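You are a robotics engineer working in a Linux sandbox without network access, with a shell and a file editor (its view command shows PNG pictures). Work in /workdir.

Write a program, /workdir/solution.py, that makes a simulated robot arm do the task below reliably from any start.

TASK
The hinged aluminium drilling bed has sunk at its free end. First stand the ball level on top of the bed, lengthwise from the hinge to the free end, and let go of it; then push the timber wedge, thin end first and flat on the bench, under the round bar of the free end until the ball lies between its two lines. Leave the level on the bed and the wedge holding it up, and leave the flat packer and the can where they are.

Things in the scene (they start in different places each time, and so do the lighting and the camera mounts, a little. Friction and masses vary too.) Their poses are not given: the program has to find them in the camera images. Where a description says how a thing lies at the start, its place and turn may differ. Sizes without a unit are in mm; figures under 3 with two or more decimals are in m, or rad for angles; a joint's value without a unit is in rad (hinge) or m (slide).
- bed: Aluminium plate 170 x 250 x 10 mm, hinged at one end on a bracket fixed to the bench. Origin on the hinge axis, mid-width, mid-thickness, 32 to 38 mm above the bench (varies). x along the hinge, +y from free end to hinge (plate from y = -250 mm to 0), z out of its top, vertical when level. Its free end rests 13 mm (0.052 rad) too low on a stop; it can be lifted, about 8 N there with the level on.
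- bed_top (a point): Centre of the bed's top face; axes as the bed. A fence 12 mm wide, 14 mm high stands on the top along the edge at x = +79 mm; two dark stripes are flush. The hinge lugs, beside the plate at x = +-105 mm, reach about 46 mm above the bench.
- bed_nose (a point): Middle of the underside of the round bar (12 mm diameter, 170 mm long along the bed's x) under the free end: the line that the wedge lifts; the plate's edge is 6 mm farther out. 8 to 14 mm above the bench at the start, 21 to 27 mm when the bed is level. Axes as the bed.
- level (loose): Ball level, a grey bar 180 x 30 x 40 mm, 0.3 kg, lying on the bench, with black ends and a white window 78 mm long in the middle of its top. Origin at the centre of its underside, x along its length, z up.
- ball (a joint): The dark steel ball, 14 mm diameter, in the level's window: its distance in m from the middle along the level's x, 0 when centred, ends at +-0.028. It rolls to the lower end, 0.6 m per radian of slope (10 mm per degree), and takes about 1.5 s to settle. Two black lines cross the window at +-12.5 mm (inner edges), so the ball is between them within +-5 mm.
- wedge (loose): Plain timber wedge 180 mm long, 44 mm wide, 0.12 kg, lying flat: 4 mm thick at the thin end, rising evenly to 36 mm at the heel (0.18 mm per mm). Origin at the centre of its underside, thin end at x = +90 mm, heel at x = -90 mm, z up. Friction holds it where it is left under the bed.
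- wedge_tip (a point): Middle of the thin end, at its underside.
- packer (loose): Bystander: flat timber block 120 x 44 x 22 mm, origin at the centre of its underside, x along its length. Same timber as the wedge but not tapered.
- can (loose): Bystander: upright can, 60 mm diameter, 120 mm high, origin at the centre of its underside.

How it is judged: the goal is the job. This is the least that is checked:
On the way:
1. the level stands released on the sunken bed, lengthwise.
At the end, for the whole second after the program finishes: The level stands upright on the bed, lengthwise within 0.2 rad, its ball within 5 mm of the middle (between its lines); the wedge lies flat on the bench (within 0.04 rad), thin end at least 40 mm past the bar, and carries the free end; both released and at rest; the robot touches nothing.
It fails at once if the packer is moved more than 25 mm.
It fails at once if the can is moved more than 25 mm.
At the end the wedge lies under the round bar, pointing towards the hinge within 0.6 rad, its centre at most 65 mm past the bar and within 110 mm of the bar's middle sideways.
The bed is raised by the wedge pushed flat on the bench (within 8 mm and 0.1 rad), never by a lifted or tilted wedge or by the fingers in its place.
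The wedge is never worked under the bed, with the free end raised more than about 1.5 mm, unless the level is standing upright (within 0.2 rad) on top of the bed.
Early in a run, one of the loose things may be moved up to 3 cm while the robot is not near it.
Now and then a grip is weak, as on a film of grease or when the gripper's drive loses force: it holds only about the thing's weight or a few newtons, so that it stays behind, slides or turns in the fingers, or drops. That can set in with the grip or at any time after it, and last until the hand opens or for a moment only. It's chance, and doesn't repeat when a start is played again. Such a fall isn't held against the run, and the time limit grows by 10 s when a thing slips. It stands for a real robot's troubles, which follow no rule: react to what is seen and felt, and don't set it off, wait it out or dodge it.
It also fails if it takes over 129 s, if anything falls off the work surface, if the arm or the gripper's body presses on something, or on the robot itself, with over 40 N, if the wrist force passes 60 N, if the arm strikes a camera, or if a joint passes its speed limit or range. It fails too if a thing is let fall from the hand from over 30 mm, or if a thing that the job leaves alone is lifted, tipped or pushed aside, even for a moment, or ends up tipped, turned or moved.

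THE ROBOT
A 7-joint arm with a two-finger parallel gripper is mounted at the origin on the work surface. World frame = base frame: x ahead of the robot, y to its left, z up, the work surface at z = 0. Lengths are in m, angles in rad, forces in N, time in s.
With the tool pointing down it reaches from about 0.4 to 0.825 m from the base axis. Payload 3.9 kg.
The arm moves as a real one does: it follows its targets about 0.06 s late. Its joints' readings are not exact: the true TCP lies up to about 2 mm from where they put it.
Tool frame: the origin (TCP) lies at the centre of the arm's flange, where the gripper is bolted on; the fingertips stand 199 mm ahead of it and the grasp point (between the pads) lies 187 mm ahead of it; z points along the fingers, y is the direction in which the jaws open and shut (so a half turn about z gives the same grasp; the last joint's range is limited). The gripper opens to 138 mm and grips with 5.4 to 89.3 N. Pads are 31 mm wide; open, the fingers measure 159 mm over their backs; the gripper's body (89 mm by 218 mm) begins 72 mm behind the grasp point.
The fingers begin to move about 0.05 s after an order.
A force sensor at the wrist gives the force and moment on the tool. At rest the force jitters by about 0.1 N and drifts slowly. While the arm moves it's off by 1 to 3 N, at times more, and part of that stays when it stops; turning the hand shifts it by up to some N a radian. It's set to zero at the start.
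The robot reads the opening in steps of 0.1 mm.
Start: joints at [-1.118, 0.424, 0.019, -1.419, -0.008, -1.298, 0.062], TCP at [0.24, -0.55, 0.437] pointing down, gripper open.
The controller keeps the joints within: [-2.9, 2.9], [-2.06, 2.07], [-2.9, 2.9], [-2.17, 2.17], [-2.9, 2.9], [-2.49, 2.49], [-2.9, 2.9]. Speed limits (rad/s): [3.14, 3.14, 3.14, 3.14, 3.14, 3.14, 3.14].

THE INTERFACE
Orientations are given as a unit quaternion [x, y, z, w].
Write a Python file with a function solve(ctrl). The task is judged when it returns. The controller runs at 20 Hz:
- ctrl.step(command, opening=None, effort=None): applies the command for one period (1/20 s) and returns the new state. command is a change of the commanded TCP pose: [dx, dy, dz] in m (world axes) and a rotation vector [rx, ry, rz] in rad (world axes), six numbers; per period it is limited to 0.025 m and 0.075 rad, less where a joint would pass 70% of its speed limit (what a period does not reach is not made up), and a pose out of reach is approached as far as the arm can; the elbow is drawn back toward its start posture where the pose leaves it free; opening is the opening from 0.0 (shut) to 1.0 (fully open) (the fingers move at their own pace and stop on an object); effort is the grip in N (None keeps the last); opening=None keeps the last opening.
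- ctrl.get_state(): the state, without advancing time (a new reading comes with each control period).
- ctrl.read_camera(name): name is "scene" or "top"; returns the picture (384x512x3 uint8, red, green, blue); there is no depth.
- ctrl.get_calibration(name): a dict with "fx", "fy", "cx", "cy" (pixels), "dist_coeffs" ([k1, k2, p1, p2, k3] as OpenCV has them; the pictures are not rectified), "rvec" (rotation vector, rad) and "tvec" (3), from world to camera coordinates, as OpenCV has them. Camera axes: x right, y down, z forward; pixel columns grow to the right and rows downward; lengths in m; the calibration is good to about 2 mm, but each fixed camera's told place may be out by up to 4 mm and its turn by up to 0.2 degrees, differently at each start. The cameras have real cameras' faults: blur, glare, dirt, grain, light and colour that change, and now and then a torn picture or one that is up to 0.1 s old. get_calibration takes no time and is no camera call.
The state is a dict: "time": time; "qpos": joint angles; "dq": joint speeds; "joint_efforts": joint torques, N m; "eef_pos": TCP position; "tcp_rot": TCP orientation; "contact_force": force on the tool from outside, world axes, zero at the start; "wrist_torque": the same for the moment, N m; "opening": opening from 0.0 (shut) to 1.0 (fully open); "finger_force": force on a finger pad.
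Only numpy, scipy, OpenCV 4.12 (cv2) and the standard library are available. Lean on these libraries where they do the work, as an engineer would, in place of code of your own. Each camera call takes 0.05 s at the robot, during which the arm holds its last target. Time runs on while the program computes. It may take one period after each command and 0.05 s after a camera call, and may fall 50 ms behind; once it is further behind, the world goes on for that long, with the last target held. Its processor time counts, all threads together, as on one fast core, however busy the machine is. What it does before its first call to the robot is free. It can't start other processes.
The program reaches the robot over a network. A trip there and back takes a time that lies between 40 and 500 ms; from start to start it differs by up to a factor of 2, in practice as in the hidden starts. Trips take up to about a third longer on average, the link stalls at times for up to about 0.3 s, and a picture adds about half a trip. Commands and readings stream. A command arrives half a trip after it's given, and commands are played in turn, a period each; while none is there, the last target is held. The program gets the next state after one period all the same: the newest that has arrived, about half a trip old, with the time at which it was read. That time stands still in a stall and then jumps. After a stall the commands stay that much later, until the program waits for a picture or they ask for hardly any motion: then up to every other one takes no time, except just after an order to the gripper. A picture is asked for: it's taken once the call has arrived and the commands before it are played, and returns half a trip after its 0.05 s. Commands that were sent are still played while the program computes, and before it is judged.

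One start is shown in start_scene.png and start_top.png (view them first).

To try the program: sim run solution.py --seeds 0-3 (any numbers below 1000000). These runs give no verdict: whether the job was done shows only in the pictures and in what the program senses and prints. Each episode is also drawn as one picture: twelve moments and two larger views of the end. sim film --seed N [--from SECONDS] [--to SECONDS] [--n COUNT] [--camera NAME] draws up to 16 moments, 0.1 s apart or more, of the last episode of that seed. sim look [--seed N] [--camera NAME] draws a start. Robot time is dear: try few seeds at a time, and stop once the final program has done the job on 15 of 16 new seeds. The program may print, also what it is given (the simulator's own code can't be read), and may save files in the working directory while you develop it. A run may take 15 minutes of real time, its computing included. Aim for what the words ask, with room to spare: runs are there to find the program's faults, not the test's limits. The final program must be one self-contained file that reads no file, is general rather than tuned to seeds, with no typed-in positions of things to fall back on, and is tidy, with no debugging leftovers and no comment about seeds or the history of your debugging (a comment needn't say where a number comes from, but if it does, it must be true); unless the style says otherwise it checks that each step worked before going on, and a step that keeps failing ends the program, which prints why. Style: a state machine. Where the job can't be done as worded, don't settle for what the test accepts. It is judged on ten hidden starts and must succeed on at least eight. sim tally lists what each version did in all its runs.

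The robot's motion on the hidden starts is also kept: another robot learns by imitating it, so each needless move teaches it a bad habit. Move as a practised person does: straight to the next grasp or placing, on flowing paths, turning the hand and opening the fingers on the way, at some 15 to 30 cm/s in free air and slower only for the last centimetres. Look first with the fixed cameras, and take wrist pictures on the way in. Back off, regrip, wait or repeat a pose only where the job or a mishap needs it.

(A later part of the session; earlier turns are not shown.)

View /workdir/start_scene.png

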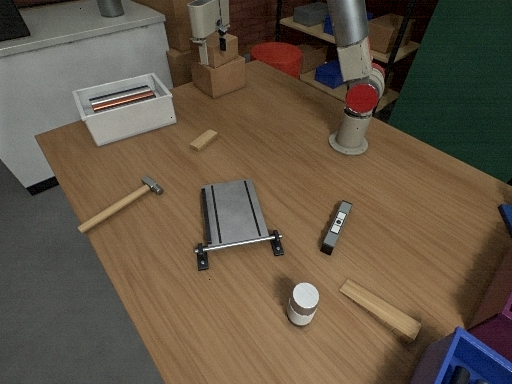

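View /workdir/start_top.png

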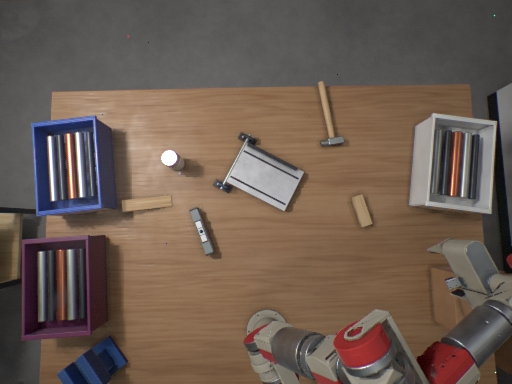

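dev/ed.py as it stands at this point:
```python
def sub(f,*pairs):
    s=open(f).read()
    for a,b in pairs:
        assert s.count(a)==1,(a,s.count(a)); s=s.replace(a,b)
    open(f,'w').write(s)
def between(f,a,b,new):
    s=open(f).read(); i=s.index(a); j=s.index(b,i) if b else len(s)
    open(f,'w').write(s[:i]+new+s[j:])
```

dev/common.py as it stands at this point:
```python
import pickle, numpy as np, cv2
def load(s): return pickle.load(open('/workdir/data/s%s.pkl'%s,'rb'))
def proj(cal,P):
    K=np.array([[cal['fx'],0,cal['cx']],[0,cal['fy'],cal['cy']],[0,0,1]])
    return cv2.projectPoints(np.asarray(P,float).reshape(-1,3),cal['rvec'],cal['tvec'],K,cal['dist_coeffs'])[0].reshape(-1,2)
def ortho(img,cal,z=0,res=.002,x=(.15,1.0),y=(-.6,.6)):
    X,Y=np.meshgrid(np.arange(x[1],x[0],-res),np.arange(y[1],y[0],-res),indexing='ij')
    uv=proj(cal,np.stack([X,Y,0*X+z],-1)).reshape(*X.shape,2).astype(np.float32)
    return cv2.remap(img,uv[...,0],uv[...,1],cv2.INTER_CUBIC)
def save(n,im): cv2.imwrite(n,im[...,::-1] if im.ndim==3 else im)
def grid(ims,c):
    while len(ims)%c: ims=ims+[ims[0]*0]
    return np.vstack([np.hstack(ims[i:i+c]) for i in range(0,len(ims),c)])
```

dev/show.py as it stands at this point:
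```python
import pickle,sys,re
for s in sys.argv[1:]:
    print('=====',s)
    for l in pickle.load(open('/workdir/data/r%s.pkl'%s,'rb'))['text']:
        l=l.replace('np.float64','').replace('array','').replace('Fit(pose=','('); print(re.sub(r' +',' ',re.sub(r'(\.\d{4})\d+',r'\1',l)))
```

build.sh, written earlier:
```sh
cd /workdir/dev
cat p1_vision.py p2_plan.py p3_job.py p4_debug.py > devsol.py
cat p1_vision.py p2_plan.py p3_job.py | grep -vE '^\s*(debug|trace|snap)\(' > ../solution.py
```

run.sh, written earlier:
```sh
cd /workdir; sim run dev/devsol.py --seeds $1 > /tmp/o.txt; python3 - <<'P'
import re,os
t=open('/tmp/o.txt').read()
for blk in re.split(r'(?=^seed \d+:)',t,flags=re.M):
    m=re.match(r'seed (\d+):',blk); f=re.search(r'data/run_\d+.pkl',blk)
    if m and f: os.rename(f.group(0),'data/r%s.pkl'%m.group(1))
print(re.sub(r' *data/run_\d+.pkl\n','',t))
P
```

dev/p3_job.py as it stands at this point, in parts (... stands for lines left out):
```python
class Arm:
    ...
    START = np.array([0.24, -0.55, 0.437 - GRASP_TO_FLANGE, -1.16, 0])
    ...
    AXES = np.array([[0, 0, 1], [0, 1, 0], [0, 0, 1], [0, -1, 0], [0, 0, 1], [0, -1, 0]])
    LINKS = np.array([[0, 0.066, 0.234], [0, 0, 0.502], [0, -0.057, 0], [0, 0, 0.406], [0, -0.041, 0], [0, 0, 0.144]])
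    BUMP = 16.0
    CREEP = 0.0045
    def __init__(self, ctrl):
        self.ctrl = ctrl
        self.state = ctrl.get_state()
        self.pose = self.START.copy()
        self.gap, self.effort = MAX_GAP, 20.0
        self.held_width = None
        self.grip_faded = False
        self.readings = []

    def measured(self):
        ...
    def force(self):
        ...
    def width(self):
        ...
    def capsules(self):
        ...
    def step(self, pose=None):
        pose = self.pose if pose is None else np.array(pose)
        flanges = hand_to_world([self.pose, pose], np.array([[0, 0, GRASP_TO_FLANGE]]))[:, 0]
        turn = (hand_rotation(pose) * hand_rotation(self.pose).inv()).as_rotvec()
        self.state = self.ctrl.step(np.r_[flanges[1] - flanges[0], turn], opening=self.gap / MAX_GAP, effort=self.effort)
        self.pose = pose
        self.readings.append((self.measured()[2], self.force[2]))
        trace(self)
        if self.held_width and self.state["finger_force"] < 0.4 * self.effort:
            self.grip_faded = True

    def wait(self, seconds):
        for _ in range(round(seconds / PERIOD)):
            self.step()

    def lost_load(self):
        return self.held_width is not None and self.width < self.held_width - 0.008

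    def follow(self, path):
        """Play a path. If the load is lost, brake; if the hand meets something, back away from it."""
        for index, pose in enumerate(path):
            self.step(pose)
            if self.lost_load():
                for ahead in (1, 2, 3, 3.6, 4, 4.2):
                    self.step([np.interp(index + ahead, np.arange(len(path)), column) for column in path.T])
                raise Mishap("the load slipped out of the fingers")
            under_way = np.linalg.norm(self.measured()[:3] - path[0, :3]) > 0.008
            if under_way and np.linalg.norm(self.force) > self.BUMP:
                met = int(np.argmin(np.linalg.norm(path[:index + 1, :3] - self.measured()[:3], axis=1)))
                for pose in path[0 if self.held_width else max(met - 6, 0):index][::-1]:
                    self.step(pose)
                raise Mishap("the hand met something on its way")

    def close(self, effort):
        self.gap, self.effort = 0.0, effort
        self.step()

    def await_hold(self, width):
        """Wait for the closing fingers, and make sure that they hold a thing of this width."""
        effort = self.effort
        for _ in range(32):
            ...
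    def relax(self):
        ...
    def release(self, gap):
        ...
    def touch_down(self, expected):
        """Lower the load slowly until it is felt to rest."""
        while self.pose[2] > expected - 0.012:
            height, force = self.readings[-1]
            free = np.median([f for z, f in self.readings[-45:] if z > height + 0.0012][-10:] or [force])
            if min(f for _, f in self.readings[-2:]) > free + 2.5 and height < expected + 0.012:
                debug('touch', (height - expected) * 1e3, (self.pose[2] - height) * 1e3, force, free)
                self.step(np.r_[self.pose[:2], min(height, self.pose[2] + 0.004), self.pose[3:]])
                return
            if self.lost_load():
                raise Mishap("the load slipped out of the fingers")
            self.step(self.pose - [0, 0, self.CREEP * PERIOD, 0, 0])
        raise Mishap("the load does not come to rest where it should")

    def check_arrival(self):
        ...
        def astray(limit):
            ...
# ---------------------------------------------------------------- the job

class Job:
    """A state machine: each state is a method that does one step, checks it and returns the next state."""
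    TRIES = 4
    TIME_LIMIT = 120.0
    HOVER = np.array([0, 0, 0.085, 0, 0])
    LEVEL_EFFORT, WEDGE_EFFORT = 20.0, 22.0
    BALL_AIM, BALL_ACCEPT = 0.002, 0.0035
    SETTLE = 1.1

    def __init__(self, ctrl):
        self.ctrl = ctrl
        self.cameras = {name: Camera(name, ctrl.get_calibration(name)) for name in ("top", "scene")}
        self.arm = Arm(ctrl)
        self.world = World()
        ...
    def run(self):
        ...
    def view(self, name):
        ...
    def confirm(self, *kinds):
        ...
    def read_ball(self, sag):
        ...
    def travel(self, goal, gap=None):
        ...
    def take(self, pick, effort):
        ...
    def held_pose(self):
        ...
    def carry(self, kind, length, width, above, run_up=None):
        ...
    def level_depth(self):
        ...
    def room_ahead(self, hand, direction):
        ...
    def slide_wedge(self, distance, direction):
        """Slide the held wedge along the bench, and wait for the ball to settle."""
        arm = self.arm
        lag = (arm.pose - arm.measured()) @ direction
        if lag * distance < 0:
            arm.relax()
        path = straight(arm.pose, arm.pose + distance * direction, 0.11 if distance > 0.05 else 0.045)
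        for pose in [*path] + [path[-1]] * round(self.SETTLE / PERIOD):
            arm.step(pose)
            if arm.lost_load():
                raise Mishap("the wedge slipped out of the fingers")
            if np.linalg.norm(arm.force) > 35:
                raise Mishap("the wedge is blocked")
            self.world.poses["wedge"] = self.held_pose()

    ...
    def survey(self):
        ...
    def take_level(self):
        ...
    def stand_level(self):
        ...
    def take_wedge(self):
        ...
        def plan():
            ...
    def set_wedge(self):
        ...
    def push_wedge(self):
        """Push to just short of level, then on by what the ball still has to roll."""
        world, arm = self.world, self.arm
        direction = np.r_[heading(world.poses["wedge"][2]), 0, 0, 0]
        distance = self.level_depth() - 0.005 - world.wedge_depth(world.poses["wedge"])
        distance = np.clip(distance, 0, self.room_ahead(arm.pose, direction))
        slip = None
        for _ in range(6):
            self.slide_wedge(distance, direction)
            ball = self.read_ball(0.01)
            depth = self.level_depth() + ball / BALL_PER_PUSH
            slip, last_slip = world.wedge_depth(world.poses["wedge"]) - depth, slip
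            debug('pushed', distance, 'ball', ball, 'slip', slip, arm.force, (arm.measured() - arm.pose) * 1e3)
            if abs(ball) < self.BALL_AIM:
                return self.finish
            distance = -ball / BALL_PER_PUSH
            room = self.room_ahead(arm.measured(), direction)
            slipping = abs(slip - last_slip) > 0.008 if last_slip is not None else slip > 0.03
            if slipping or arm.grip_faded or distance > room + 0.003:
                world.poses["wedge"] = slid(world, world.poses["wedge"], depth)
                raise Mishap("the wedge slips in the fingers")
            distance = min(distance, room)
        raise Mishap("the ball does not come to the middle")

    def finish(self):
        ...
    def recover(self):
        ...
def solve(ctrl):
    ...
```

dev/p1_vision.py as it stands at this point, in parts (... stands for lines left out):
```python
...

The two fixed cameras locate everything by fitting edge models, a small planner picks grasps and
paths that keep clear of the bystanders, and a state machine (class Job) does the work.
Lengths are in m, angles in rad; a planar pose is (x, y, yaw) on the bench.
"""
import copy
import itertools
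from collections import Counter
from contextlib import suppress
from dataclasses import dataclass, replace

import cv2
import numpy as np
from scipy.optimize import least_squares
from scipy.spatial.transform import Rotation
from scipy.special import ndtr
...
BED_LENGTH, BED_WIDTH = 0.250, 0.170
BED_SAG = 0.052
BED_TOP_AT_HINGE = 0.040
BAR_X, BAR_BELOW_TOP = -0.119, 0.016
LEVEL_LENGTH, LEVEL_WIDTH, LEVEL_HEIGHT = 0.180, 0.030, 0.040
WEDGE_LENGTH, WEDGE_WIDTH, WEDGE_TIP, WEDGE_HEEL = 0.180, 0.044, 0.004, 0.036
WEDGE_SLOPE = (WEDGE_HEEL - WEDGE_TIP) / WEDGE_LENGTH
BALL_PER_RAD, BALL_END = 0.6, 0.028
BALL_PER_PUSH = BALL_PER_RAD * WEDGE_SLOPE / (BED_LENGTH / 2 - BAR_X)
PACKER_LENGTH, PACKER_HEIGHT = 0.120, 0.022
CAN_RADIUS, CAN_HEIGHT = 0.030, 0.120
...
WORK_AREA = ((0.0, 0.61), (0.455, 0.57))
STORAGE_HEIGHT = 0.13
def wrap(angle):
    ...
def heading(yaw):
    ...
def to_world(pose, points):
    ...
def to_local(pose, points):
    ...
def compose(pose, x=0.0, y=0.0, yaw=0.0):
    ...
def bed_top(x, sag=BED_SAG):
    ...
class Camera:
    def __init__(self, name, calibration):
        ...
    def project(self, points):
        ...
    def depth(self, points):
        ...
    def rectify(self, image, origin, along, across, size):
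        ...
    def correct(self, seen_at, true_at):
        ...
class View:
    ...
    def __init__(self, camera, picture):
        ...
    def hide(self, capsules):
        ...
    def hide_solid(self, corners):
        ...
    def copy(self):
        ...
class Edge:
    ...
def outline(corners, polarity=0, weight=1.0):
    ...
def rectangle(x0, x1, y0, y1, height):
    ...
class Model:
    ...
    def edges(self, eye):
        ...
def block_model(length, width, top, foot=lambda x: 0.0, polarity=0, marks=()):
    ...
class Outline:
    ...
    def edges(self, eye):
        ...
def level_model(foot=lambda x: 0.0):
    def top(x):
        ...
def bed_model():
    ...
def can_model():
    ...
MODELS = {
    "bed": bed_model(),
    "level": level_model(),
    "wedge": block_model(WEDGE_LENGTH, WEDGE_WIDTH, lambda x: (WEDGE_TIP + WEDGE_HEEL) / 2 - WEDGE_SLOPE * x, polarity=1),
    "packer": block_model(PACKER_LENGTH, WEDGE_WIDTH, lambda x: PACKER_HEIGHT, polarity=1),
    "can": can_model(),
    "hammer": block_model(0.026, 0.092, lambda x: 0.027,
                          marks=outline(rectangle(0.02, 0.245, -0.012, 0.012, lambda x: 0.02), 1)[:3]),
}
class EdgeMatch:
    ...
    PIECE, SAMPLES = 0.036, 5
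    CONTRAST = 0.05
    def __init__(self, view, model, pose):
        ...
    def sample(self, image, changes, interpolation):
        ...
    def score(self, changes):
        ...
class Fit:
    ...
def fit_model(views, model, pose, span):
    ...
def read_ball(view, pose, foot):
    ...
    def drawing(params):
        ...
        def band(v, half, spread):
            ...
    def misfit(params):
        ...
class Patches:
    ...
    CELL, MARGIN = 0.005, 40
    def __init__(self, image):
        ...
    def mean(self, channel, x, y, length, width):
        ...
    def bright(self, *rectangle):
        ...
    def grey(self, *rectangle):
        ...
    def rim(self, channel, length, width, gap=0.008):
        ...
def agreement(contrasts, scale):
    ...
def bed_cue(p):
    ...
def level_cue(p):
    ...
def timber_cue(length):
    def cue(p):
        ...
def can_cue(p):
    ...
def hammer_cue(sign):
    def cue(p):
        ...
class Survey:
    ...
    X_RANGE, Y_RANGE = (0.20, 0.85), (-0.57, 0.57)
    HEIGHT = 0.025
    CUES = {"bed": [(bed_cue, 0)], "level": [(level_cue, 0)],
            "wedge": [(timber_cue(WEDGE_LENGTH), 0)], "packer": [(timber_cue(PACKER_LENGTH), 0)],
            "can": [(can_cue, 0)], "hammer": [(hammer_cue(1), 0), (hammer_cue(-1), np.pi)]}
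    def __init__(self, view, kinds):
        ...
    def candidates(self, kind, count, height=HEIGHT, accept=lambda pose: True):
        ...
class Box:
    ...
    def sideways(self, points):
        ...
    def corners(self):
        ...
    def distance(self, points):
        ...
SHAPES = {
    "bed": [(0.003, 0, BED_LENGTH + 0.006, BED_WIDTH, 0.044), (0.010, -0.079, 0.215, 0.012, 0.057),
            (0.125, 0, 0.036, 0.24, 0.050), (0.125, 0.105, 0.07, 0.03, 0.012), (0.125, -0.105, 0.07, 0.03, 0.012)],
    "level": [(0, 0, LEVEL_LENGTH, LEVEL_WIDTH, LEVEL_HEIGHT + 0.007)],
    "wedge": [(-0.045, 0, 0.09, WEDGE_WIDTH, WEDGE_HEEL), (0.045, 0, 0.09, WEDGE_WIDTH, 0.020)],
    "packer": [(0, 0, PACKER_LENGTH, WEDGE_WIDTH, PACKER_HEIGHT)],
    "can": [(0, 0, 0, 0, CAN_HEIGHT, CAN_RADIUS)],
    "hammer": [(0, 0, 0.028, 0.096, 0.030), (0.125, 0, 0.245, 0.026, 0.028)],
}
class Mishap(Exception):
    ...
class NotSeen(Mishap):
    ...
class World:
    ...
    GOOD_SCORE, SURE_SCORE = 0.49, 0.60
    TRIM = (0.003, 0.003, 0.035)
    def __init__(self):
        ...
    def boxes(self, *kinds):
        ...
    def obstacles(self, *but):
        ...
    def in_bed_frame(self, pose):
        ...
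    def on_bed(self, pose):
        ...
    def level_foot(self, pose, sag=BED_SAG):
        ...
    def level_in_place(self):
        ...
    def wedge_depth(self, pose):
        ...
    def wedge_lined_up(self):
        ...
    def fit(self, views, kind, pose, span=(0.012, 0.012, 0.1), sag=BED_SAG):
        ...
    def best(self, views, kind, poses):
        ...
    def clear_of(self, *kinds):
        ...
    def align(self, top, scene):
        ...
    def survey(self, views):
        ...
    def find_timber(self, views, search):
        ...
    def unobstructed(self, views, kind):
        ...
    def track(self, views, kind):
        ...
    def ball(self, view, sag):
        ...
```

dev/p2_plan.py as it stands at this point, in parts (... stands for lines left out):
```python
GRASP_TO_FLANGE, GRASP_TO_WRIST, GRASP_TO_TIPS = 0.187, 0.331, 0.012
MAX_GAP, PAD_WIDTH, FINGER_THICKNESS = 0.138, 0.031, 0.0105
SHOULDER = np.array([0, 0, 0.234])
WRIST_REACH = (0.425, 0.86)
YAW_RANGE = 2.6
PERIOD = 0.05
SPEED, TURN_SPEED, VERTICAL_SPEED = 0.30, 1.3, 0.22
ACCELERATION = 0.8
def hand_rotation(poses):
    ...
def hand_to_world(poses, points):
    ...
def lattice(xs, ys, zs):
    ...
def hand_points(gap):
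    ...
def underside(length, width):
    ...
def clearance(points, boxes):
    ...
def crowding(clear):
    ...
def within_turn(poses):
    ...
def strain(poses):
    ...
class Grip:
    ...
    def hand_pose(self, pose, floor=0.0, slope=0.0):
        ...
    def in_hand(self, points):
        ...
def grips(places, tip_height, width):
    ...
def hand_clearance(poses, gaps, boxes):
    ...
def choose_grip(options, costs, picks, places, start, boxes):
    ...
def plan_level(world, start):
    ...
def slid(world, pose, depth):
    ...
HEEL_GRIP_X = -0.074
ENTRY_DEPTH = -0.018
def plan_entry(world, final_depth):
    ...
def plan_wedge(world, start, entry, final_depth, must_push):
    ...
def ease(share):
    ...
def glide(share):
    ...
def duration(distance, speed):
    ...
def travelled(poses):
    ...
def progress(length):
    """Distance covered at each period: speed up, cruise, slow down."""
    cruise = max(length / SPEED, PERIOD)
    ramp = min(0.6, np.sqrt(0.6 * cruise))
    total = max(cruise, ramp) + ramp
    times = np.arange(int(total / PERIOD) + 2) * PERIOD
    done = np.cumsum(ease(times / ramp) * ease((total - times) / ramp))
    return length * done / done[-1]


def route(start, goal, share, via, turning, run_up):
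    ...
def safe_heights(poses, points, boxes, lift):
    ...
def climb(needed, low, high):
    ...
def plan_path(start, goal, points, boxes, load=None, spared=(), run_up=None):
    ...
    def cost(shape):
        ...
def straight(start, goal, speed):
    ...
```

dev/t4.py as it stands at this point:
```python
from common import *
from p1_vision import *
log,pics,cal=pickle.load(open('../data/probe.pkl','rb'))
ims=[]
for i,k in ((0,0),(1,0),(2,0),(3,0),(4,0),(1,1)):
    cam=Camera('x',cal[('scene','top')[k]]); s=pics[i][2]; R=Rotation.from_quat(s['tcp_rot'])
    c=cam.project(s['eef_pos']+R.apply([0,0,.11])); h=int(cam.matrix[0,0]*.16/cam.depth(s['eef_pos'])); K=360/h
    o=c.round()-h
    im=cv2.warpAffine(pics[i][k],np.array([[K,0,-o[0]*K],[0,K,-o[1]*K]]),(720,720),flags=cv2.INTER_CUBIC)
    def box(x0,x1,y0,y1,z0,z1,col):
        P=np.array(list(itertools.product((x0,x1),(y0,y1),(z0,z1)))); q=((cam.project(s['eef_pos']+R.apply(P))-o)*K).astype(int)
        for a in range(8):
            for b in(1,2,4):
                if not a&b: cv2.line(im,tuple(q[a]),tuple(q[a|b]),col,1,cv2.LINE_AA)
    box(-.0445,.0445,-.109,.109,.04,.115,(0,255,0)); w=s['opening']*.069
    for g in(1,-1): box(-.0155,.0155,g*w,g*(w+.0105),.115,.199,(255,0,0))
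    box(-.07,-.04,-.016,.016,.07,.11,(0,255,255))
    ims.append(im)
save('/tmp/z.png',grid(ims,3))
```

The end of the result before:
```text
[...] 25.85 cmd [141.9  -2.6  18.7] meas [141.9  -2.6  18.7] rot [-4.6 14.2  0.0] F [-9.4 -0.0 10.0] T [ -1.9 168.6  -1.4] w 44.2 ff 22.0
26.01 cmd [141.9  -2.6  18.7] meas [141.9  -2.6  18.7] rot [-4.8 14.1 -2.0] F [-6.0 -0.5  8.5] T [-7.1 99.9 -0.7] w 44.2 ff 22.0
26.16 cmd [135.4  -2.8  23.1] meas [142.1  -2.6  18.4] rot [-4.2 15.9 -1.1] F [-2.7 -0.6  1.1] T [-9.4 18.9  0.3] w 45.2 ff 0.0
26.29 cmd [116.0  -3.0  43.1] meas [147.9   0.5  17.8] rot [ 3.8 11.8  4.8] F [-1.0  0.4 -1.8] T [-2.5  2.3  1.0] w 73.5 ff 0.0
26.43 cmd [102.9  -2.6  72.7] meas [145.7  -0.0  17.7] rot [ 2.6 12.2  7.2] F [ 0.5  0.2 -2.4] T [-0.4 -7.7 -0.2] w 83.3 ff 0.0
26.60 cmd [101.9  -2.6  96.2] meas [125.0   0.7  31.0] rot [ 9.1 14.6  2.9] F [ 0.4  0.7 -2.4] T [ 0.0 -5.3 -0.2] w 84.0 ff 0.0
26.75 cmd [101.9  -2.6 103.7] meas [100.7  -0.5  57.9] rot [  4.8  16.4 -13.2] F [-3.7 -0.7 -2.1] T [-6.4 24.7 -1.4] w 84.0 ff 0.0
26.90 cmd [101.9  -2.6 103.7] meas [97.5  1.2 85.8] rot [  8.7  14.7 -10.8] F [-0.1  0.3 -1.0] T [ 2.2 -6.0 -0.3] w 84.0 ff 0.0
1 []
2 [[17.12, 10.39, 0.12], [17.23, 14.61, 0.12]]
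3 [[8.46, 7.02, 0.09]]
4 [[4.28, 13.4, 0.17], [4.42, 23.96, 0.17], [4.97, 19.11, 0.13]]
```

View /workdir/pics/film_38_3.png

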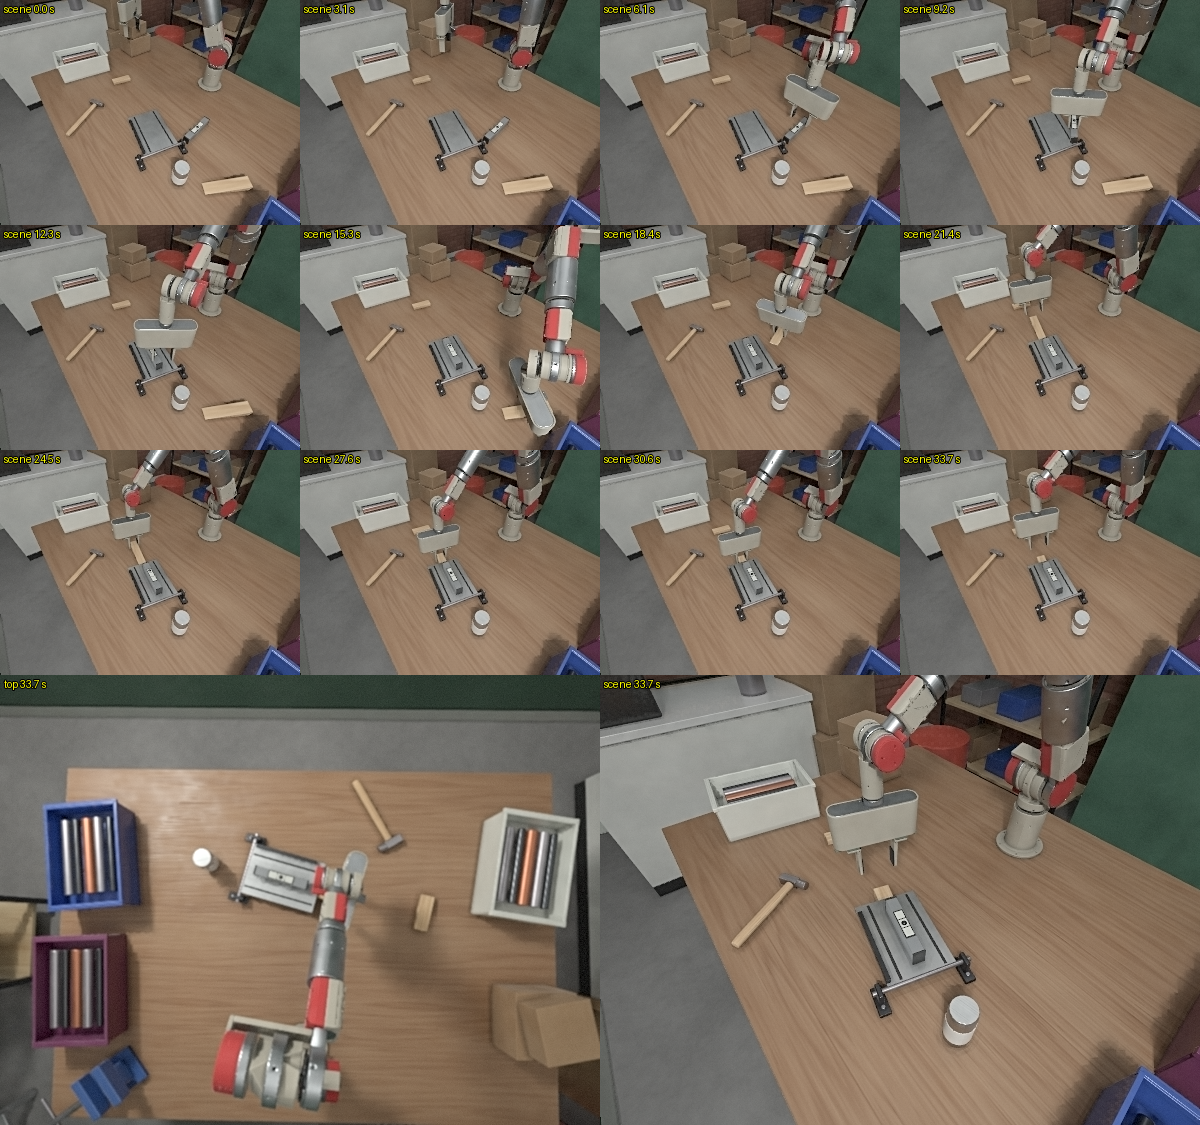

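```bash
cd /workdir/dev; python3 - <<'E'
from ed import *
V,P,J='p1_vision.py','p2_plan.py','p3_job.py'
sub(J,('''        self.state = self.ctrl.step(np.r_[flanges[1] - flanges[0], turn], opening=self.gap / MAX_GAP, effort=self.effort)
        self.pose = pose
        self.readings.append((self.measured()[2], self.force[2]))
''','''        state = self.ctrl.step(np.r_[flanges[1] - flanges[0], turn], opening=self.gap / MAX_GAP, effort=self.effort)
        fresh = state["time"] > self.state["time"]
        self.state, self.pose = state, pose
        if fresh:
            self.readings.append((self.measured()[2], self.force))
'''),("        self.readings = []\n","        self.readings = deque([(self.measured()[2], self.force)], 45)  # (height, force)\n"),
('''    def lost_load(self):''','''    def steady_force(self):
        """The force that has lasted for three readings; a stall of the link gives single spikes."""
        return min(np.linalg.norm(force) for _, force in list(self.readings)[-3:])

    def lost_load(self):'''),
('''            height, force = self.readings[-1]
            free = np.median([f for z, f in self.readings[-45:] if z > height + 0.0012][-10:] or [force])
            if min(f for _, f in self.readings[-2:]) > free + 2.5 and height < expected + 0.012:
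                debug('touch', (height - expected) * 1e3, (self.pose[2] - height) * 1e3, force, free)
''','''            heights, forces = np.array([(z, force[2]) for z, force in self.readings]).T
            height = heights[-1]
            free = np.median(np.r_[forces[heights > height + 0.0012][-10:], forces[-1]])
            if forces[-2:].min() > free + 2.5 and height < expected + 0.012:
                debug('touch', (height - expected) * 1e3, (self.pose[2] - height) * 1e3, forces[-1], free)
'''),("np.linalg.norm(arm.force) > 35","arm.steady_force() > 35"),("SETTLE = 1.1","SETTLE = 1.2"),
("            distance = -ball / BALL_PER_PUSH\n","            distance = -0.93 * ball / BALL_PER_PUSH  # The ball is read just before it comes to rest.\n"),
("20.0, 22.0","20.0, 24.0"))
between(J,"    def follow(self","    def close(",'''    def follow(self, path):
        """Play a path. If the load is lost, brake; if the hand meets something, back away from it."""
        def along(places):
            return np.column_stack([np.interp(places, np.arange(len(path)), column) for column in path.T])
        for index, pose in enumerate(path):
            self.step(pose)
            if self.lost_load():
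                for pose in along(index + np.cumsum([0.9, 0.75, 0.55, 0.35, 0.15])):
                    self.step(pose)
                raise Mishap("the load slipped out of the fingers")
            distances = np.linalg.norm(path[:index + 1, :3] - self.measured()[:3], axis=1)
            if distances[0] > 0.008 and self.steady_force() > self.BUMP:
                back = 0 if self.held_width else max(distances.argmin() - 6, 0)
                for pose in along(index + (back - index) * ease(np.linspace(0, 1, int(1.5 * (index - back)) + 2))):
                    self.step(pose)
                raise Mishap("the hand met something on its way")

''')
sub(V,("from collections import Counter","from collections import Counter, deque"))
sub(P,("ramp = min(0.6, np.sqrt(0.6 * cruise))","ramp = min(0.7, np.sqrt(0.7 * cruise))"))
E
sh build.sh
cat > chk.py <<'E'
from common import *
import devsol; devsol.VERBOSE=False
from devsol import *
import sys
ims=[]
for s in sys.argv[1:]:
    L=pickle.load(open('../data/r%s.pkl'%s,'rb')); pics=[p for p in L['pics'] if p[0]=='scene']
    def view(p):
        c=Camera('scene',L['cal']['scene']); c.matrix=L['pics'][-1][5] if L['pics'][-1][0]=='scene' else pics[-1][5]; v=View(c,p[1]); v.hidden=p[2]; return v
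    W=World(); W.poses=dict(pics[-1][4]); out=[]
    for k in('can','packer','hammer'):
        if k not in W.poses: out.append('no '+k); continue
        fs=[W.fit([view(p)],k,W.poses[k],(.034,.034,.1)) for p in (pics[0],pics[-1])]
        out.append('%s %.1fmm (%.2f vis %.1f)'%(k,np.hypot(*(fs[0].pose-fs[1].pose)[:2])*1e3,fs[1].score,fs[1].visible))
    lv=W.in_bed_frame(W.fit([view(pics[-1])],'level',W.poses['level'],sag=0).pose)
    print(s,*out,'level',lv.round(3),'wedge',W.in_bed_frame(W.poses['wedge']).round(3),'depth %.3f'%W.wedge_depth(W.poses['wedge']))
    c=view(pics[-1]).camera.project(to_world(W.poses['bed'],[-.07,0,.06])).round().astype(int)
    im=cv2.resize(pics[-1][1][c[1]-55:c[1]+55,c[0]-60:c[0]+60],None,fx=4,fy=4,interpolation=cv2.INTER_CUBIC); cv2.putText(im,s,(5,25),0,.8,(255,255,0),2); ims.append(im)
save('/tmp/z.png',grid(ims,4))
E
sh run.sh 5,6,14,16,20,25 | grep -v drawn; python3 show.py 5 6 14 16 20 25| grep -E '==|pushed|touch|grip|ball|track (level|wedge)' | cut -c1-200; python3 chk.py 5 6 14 16 20 25
```

View /tmp/z.png

```text
seed 5: ran (34.0 s, 1.07 s of it while the program computed)
  peaks (forces smoothed over 0.04 s; joint_speed as a share of its limit): {'wrist_N': 9.55, 'joint_speed': 0.38}
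  printed:
    take_level: the level is not where it was; trying again.
    Done: the ball is -0.4 mm from the middle.
seed 6: ran (35.45 s, 0.92 s of it while the program computed)
  peaks (forces smoothed over 0.04 s; joint_speed as a share of its limit): {'wrist_N': 17.86, 'joint_speed': 0.32}
  printed:
    push_wedge: the wedge slips in the fingers; trying again.
    Done: the ball is +0.1 mm from the middle.
seed 14: ran (27.83 s, 0.97 s of it while the program computed)
  peaks (forces smoothed over 0.04 s; joint_speed as a share of its limit): {'wrist_N': 18.37, 'joint_speed': 0.29}
  printed:
    Done: the ball is -0.3 mm from the middle.
seed 16: ran (59.13 s, 1.63 s of it while the program computed)
  peaks (forces smoothed over 0.04 s; joint_speed as a share of its limit): {'wrist_N': 9.64, 'joint_speed': 0.49}
  printed:
    take_level: the level is not where it was; trying again.
    finish: the ball is -6.3 mm off after letting go; trying again.
    Done: the ball is +1.8 mm from the middle.
seed 20: ran (30.92 s, 0.46 s of it while the program computed)
  peaks (forces smoothed over 0.04 s; joint_speed as a share of its limit): {'wrist_N': 21.67, 'joint_speed': 0.4}
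  printed:
    Done: the ball is -1.2 mm from the middle.
seed 25: ran (31.78 s, 0.7 s of it while the program computed)
  peaks (forces smoothed over 0.04 s; joint_speed as a share of its limit): {'wrist_N': 22.36, 'joint_speed': 0.38}
  printed:
    Done: the ball is -0.5 mm from the middle.
6 run

===== 5
0.59 grip Grip(x=(0.0), z=(0.0209), flip=3.1415, pitch=(0.0), gap=0.07) clear 0.0169 [0.] [0.]
4.53 track level 1 (([0.4755, 0.0228, 2.6548]), score=0.5587, visible=0.7955) (([0.4891, 0.015 , 2.6487]), score=0.6967, visible=0.7955) [0.4709 0.0291 2.6587]
4.90 track level 2 (([0.4755, 0.0228, 2.6548]), score=0.5587, visible=0.7955) (([0.4891, 0.015 , 2.6487]), score=0.6967, visible=0.7955) [0.4709 0.0291 2.6587]
8.73 grip Grip(x=(0.0), z=(0.0209), flip=3.1415, pitch=(0.0), gap=0.07) clear 0.0224 [0.] [0.]
12.49 track level 1 (([0.4887, 0.013 , 2.6081]), score=0.6936, visible=0.8514) (([0.4888, 0.0131, 2.6087]), score=0.6934, visible=0.8514) [0.4898 0.0151 2.6587]
12.49 track wedge 1 (([ 0.465 , -0.3786, 0.8725]), score=0.7635, visible=0.9999) (([ 0.465 , -0.3786, 0.8753]), score=0.7633, visible=0.9999) [ 0.464 -0.3777 0.8803]
17.17 touch 0.4570 0.1687 1.3269 -4.9583
17.34 grip Grip(x=-0.074, z=(0.0180), flip=3.1415, pitch=(0.0), gap=0.0839) clear 0.0419 [0.] [0.]
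21.15 track level 1 (([0.6077, 0.1827, 1.2007]), score=0.6376, visible=1.0000) (([0.6054, 0.1765, 1.2096]), score=0.6702, visible=1.0000) [0.6079 0.1822 1.1696]
21.15 track wedge 1 (([ 0.4648, -0.3784, 0.8803]), score=0.7703, visible=0.9999) (([ 0.4647, -0.3783, 0.8803]), score=0.7703, visible=0.9999) [ 0.464 -0.3777 0.8803]
28.96 ball scene ((-0.0041), 0.0005)
28.96 pushed 0.1281 ball -0.0041 slip -0.0044 [-1.7664 -5.7209 -1.713 ] [ -2.4677 -8.4622 -0.0685 0.2667 -11.1125]
30.91 ball scene ((-0.0001), 0.0005)
30.91 pushed 0.0087 ball -0.0001 slip -0.0049 [-2.0275 -5.8579 -1.1025] [ -2.545 -8.5608 -0.0584 1.5272 -11.5331]
32.59 ball scene ((-0.0004), 0.0005)
===== 6
0.60 grip Grip(x=(0.0), z=(0.0209), flip=3.1415, pitch=(0.0), gap=0.07) clear 0.0545 [0.] [0.]
4.86 track level 1 (([0.4467, 0.1219, 2.6081]), score=0.6985, visible=0.7624) (([0.4467, 0.1222, 2.6148]), score=0.6982, visible=0.7624) [0.4473 0.1223 2.6198]
4.86 track wedge 1 (([ 0.5409, -0.4526, 2.0848]), score=0.7519, visible=0.9999) (([ 0.5411, -0.4524, 2.0859]), score=0.7517, visible=0.9999) [ 0.5407 -0.4516 2.0459]
9.63 touch -0.2604 0.1719 0.7877 -4.6320
9.81 grip Grip(x=-0.06, z=(0.0235), flip=3.1415, pitch=(-0.4499), gap=0.0839) clear 0.0174 [0.] [0.]
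13.29 track level 1 (([0.6299, 0.0258, 1.1983]), score=0.6033, visible=1.0000) (([0.6303, 0.0256, 1.2327]), score=0.6092, visible=1.0000) [0.6322 0.032 1.2177]
13.29 track wedge 1 (([ 0.542 , -0.4512, 2.0537]), score=0.7438, visible=0.9999) (([ 0.542 , -0.4513, 2.0559]), score=0.7435, visible=0.9999) [ 0.5407 -0.4516 2.0459]
20.89 ball scene ((-0.0106), 0.0005)
20.89 pushed 0.1130 ball -0.0107 slip -0.0061 [-4.3451 -5.6982 4.2126] [ -6.6168 -11.7721 0.0741 -4.4047 -19.26 ]
22.64 grip Grip(x=-0.074, z=(0.0180), flip=3.1415, pitch=(0.0), gap=0.0839) clear 0.0448 [0.] [0.]
24.12 track level 1 (([0.63 , 0.0268, 1.2372]), score=0.6601, visible=1.0000) (([0.6296, 0.0249, 1.2277]), score=0.6613, visible=1.0000) [0.6322 0.032 1.2177]
24.12 track wedge 1 (([ 0.5852, -0.0943, -5.0882]), score=0.7110, visible=0.4450) (([ 0.5855, -0.0938, -5.0882]), score=0.7112, visible=0.4450) [ 0.5851 -0.0875 -5.0688]
27.88 ball scene ((-0.0115), 0.0006)
27.88 pushed 0.0194 ball -0.0116 slip 0.0024 [-0.9032 -5.5548 6.0987] [ -6.5591 -18.1426 0.8677 -12.1171 -16.1108]
30.51 ball scene ((-0.0030), 0.0006)
30.51 pushed 0.0246 ball -0.0030 slip 0.0017 [-3.0823 -9.3901 10.2561] [ -9.6877 -23.3491 0.8069 -20.908 -21.1849]
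32.37 ball scene ((0.0003), 0.0005)
32.37 pushed 0.0064 ball 0.0004 slip -0.0003 [-3.6416 -9.5146 10.6328] [ -9.8288 -23.9253 0.8035 -19.5957 -21.7015]
34.03 ball scene ((0.0001), 0.0005)
===== 14
0.70 grip Grip(x=(-0.06), z=(0.0209), flip=3.1415, pitch=(0.0), gap=0.07) clear 0.0122 [0.] [0.]
5.18 track level 1 (([0.4853, 0.2898, 1.7007]), score=0.7208, visible=0.6574) (([0.4873, 0.2893, 1.7607]), score=0.7271, visible=0.6574) [0.4863 0.29 1.7707]
5.18 track wedge 1 (([0.4074, 0.3305, 1.6968]), score=0.7319, visible=0.9999) (([0.4075, 0.3305, 1.6968]), score=0.7321, visible=0.9999) [0.4082 0.3319 1.6968]
9.77 touch 1.5961 -2.2162 0.7390 -4.0131
9.96 grip Grip(x=-0.074, z=(0.0180), flip=3.1415, pitch=(0.0), gap=0.0839) clear 0.0232 [0.] [0.]
12.75 track level 1 (([ 0.5704, -0.0295, 1.4137]), score=0.6620, visible=1.0000) (([ 0.5703, -0.032 , 1.4109]), score=0.6601, visible=1.0000) [ 0.571 -0.0303 1.4059]
12.75 track wedge 1 (([0.4011, 0.337 , 1.7784]), score=0.5013, visible=0.9304) (([0.3932, 0.3336, 1.7018]), score=0.6555, visible=0.8292) [0.4082 0.3319 1.6968]
13.28 track wedge 2 (([0.3932, 0.3366, 1.7057]), score=0.6422, visible=1.0948) (([0.3933, 0.3368, 1.7018]), score=0.6419, visible=1.0949) [0.3932 0.3336 1.7018]
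13.28 grip Grip(x=-0.074, z=(0.0180), flip=3.1415, pitch=(0.0), gap=0.0839) clear 0.0333 [0.] [0.]
22.36 ball scene ((-0.0082), 0.0007)
22.36 pushed 0.1345 ball -0.0082 slip -0.0063 [ -2.1086 -10.1371 12.1038] [ -4.5389 -19.8131 0.3478 -6.9299 -26.0646]
24.72 ball scene ((-0.0001), 0.0006)
24.72 pushed 0.0175 ball -0.0002 slip -0.0071 [-2.1266 -9.8835 12.5037] [ -4.1233 -19.7045 0.3314 -4.2406 -25.6754]
26.43 ball scene ((-0.0003), 0.0006)
===== 16
0.72 grip Grip(x=(0.0), z=(0.0209), flip=3.1415, pitch=(0.0), gap=0.07) clear 0.0376 [0.] [0.]
5.31 track level 1 (([0.474 , 0.2239, 1.6618]), score=0.5150, visible=0.5965) (([0.4715, 0.249 , 1.6918]), score=0.6396, visible=0.7811) [0.471 0.2212 1.6968]
5.79 track level 2 (([0.4749, 0.224 , 1.689 ]), score=0.5065, visible=1.0485) (([0.4713, 0.2508, 1.6968]), score=0.6582, visible=0.9980) [0.471 0.2212 1.6968]
10.28 grip Grip(x=(0.0), z=(0.0209), flip=3.1415, pitch=(0.0), gap=0.07) clear 0.0140 [0.] [0.]
14.73 track level 1 (([0.4718, 0.249 , 1.6968]), score=0.6274, visible=0.5457) (([0.4716, 0.2493, 1.6968]), score=0.6276, visible=0.5457) [0.4719 0.2507 1.6968]
14.73 track wedge 1 (([0.4792, 0.4337, 2.8274]), score=0.6702, visible=0.9999) (([0.4793, 0.4334, 2.8247]), score=0.6697, visible=0.9999) [0.4796 0.4329 2.8197]
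20.28 touch -2.2378 -2.3511 -0.1224 -4.2494
20.50 grip Grip(x=-0.074, z=(0.0180), flip=3.1415, pitch=(0.0), gap=0.0839) clear 0.0232 [0.] [0.]
24.12 track level 1 (([ 0.6044, -0.0604, 1.21 ]), score=0.5126, visible=1.0000) (([ 0.6045, -0.0608, 1.2122]), score=0.5121, visible=1.0000) [ 0.6036 -0.0605 1.2022]
24.12 track wedge 1 (([0.48 , 0.4331, 2.8313]), score=0.6658, visible=0.3978) (([0.4801, 0.4331, 2.8297]), score=0.6488, visible=0.3804) [0.4796 0.4329 2.8197]
33.89 ball scene ((0.0050), 0.0008)
33.89 pushed 0.1129 ball 0.0050 slip -0.0143 [-1.1671 0.2175 -8.4286] [-0.356 1.3852 0.153 -1.8765 0.6101]
36.05 ball scene ((-0.0035), 0.0008)
36.05 pushed -0.0107 ball -0.0035 slip -0.0075 [-1.1485 -2.5055 -8.1156] [0.3343 1.4164 0.0753 1.0195 1.6107]
38.32 ball scene ((0.0040), 0.0008)
38.32 pushed 0.0075 ball 0.0040 slip -0.0134 [-0.401 -0.4157 -8.838 ] [ 0.1409 1.3947 0.1917 -1.4186 2.7038]
40.38 ball scene ((-0.0034), 0.0008)
40.38 pushed -0.0085 ball -0.0034 slip -0.0079 [-2.3525 0.6741 -7.681 ] [-1.0436 -1.5253 0.2623 -2.811 -0.1076]
42.38 ball scene ((0.0031), 0.0008)
42.38 pushed 0.0072 ball 0.0031 slip -0.0133 [-0.7364 -3.6322 -8.3902] [ 0.6285 1.0709 -0.0108 0.6803 1.8814]
44.34 ball scene ((-0.0015), 0.0007)
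44.34 pushed -0.0066 ball -0.0015 slip -0.0096 [-0.1826 1.0167 -7.4258] [-1.3897 -0.0827 0.0747 0.5636 -0.3116]
46.20 ball scene ((-0.0063), 0.0007)
47.20 grip Grip(x=-0.074, z=(0.0180), flip=3.1415, pitch=(0.0), gap=0.0839) clear 0.0448 [0.] [0.]
48.37 track level 1 (([ 0.6028, -0.0627, 1.2061]), score=0.5732, visible=1.0000) (([ 0.6028, -0.0626, 1.2072]), score=0.5729, visible=1.0000) [ 0.6036 -0.0605 1.2022]
48.37 track wedge 1 (([ 0.5546, -0.1838, -5.0598]), score=0.5465, visible=0.4450) (([ 0.5544, -0.1843, -5.0636]), score=0.5465, visible=0.4450) [ 0.5571 -0.1801 -5.0753]
51.78 ball scene ((-0.0062), 0.0007)
51.78 pushed 0.0081 ball -0.0062 slip 0.0018 [-2.4986 -5.5317 -0.3635] [-2.9234 -6.6329 0.7658 -9.9344 -8.1137]
54.01 ball scene ((0.0021), 0.0008)
54.01 pushed 0.0133 ball 0.0022 slip -0.0035 [-2.9577 -5.9813 2.67 ] [-2.3416 -6.3085 0.7447 -8.3373 -7.6108]
55.98 ball scene ((0.0015), 0.0008)
55.98 pushed -0.0046 ball 0.0016 slip -0.0022 [-1.0685 -2.1323 6.1536] [ 1.6043 4.2691 -0.0284 0.1096 4.0068]
57.68 ball scene ((0.0018), 0.0008)
===== 20
0.67 grip Grip(x=(0.0), z=(0.0209), flip=3.1415, pitch=(0.0), gap=0.07) clear 0.0233 [0.] [0.]
4.78 track level 1 (([0.5097, 0.1515, 1.8538]), score=0.6955, visible=0.5829) (([0.5097, 0.1514, 1.8516]), score=0.6954, visible=0.5829) [0.5096 0.1518 1.8616]
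4.78 track wedge 1 (([ 0.4393, -0.4715, 2.8702]), score=0.7793, visible=0.9999) (([ 0.439 , -0.4714, 2.8702]), score=0.7791, visible=0.9999) [ 0.4412 -0.4737 2.9052]
9.93 touch -1.8769 -2.5251 0.1063 -4.5933
10.13 grip Grip(x=0.015, z=(0.0180), flip=3.1415, pitch=(0.0), gap=0.0839) clear 0.0218 [0.] [0.]
13.82 track level 1 (([0.6655, 0.0119, 1.28 ]), score=0.7255, visible=1.0000) (([0.6655, 0.0121, 1.2761]), score=0.7250, visible=1.0000) [0.6661 0.0138 1.2761]
13.82 track wedge 1 (([ 0.4393, -0.4718, 2.8624]), score=0.7264, visible=0.9999) (([ 0.4389, -0.4718, 2.8652]), score=0.7262, visible=0.9999) [ 0.4412 -0.4737 2.9052]
18.57 grip Grip(x=-0.074, z=(0.0180), flip=3.1415, pitch=(0.0), gap=0.068) clear 0.0136 [0.] [0.]
20.00 track level 1 (([0.6655, 0.0119, 1.2877]), score=0.6787, visible=1.0000) (([0.6654, 0.0117, 1.2861]), score=0.6783, visible=1.0000) [0.6661 0.0138 1.2761]
20.00 track wedge 1 (([ 0.5949, -0.2134, 1.245 ]), score=0.6886, visible=0.7578) (([ 0.5945, -0.214 , 1.245 ]), score=0.6888, visible=0.7578) [ 0.5984 -0.2091 1.2761]
25.15 ball scene ((-0.0108), 0.0005)
25.15 pushed 0.1149 ball -0.0109 slip -0.0023 [-1.855 -9.4027 15.3728] [ -4.9264 -21.9029 1.2244 -9.9661 -26.0014]
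27.77 ball scene ((-0.0016), 0.0005)
27.77 pushed 0.0232 ball -0.0017 slip -0.0016 [-2.1926 -8.9873 16.8067] [ -4.413 -22.4714 1.2016 -7.2267 -25.9165]
29.50 ball scene ((-0.0011), 0.0005)
===== 25
0.70 grip Grip(x=(0.0), z=(0.0209), flip=3.1415, pitch=(0.0), gap=0.07) clear 0.0397 [0.] [0.]
4.92 track level 1 (([0.4669, 0.2266, 1.4697]), score=0.6460, visible=0.4991) (([0.467 , 0.2263, 1.4714]), score=0.6456, visible=0.4991) [0.4694 0.2298 1.5164]
4.92 track wedge 1 (([0.4055, 0.4675, 4.2334]), score=0.3149, visible=0.9999) (([0.3934, 0.4785, 4.2 ]), score=0.6906, visible=0.9999) [0.4082 0.4582 4.21 ]
4.92 grip Grip(x=(0.0), z=(0.0209), flip=3.1415, pitch=(0.0), gap=0.07) clear 0.0397 [0.] [0.]
10.36 touch -1.4911 -2.3722 1.3900 -4.5171
10.55 grip Grip(x=-0.06, z=(0.0220), flip=3.1415, pitch=(-0.3), gap=0.0839) clear 0.0180 [0.] [0.]
15.18 track level 1 (([ 0.4947, -0.0864, 1.2372]), score=0.6721, visible=1.0000) (([ 0.4949, -0.0865, 1.235 ]), score=0.6722, visible=1.0000) [ 0.4985 -0.086 1.21 ]
15.18 track wedge 1 (([0.3941, 0.4777, 4.2117]), score=0.6294, visible=0.7538) (([0.394 , 0.4777, 4.21 ]), score=0.6291, visible=0.7538) [0.3934 0.4785 4.2 ]
26.28 ball scene ((-0.0078), 0.0007)
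26.28 pushed 0.1171 ball -0.0079 slip 0.0034 [-2.2466 -2.5924 21.2172] [ -7.5695 -6.7414 1.15 -2.4932 -16.3368]
28.64 ball scene ((-0.0005), 0.0006)
28.64 pushed 0.0167 ball -0.0005 slip 0.0007 [-6.6912 -4.0575 12.9501] [ -9.9016 -8.0178 1.1798 -5.1922 -20.4316]
30.36 ball scene ((-0.0005), 0.0006)
5 can 0.4mm (0.69 vis 1.0) packer 2.2mm (0.79 vis 1.0) hammer 1.0mm (0.70 vis 1.0) level [0.003 0.001 0.   ] wedge [-0.099 -0.001  0.002] depth 0.110
6 can 0.6mm (0.60 vis 1.0) packer 0.9mm (0.57 vis 1.0) hammer 1.3mm (0.66 vis 1.0) level [ 0.002 -0.     0.023] wedge [-0.098  0.002 -0.023] depth 0.112
14 can 1.3mm (0.72 vis 1.0) packer 3.3mm (0.71 vis 0.4) hammer 0.6mm (0.73 vis 1.0) level [0.005 0.001 0.004] wedge [-0.095 -0.039 -0.004] depth 0.114
16 can 0.0mm (0.60 vis 1.0) packer 46.5mm (0.63 vis 0.1) hammer 0.0mm (0.59 vis 1.0) level [ 0.007 -0.     0.012] wedge [-0.108 -0.    -0.003] depth 0.101
20 can 1.0mm (0.70 vis 1.0) packer 0.4mm (0.76 vis 1.0) hammer 1.0mm (0.71 vis 1.0) level [ 0.006 -0.     0.016] wedge [-0.113 -0.003 -0.009] depth 0.097
25 can 0.4mm (0.69 vis 1.0) packer 0.0mm (0.71 vis 1.0) hammer 0.0mm (0.61 vis 1.0) level [0.006 0.003 0.027] wedge [-0.114  0.06  -0.367] depth 0.104
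```

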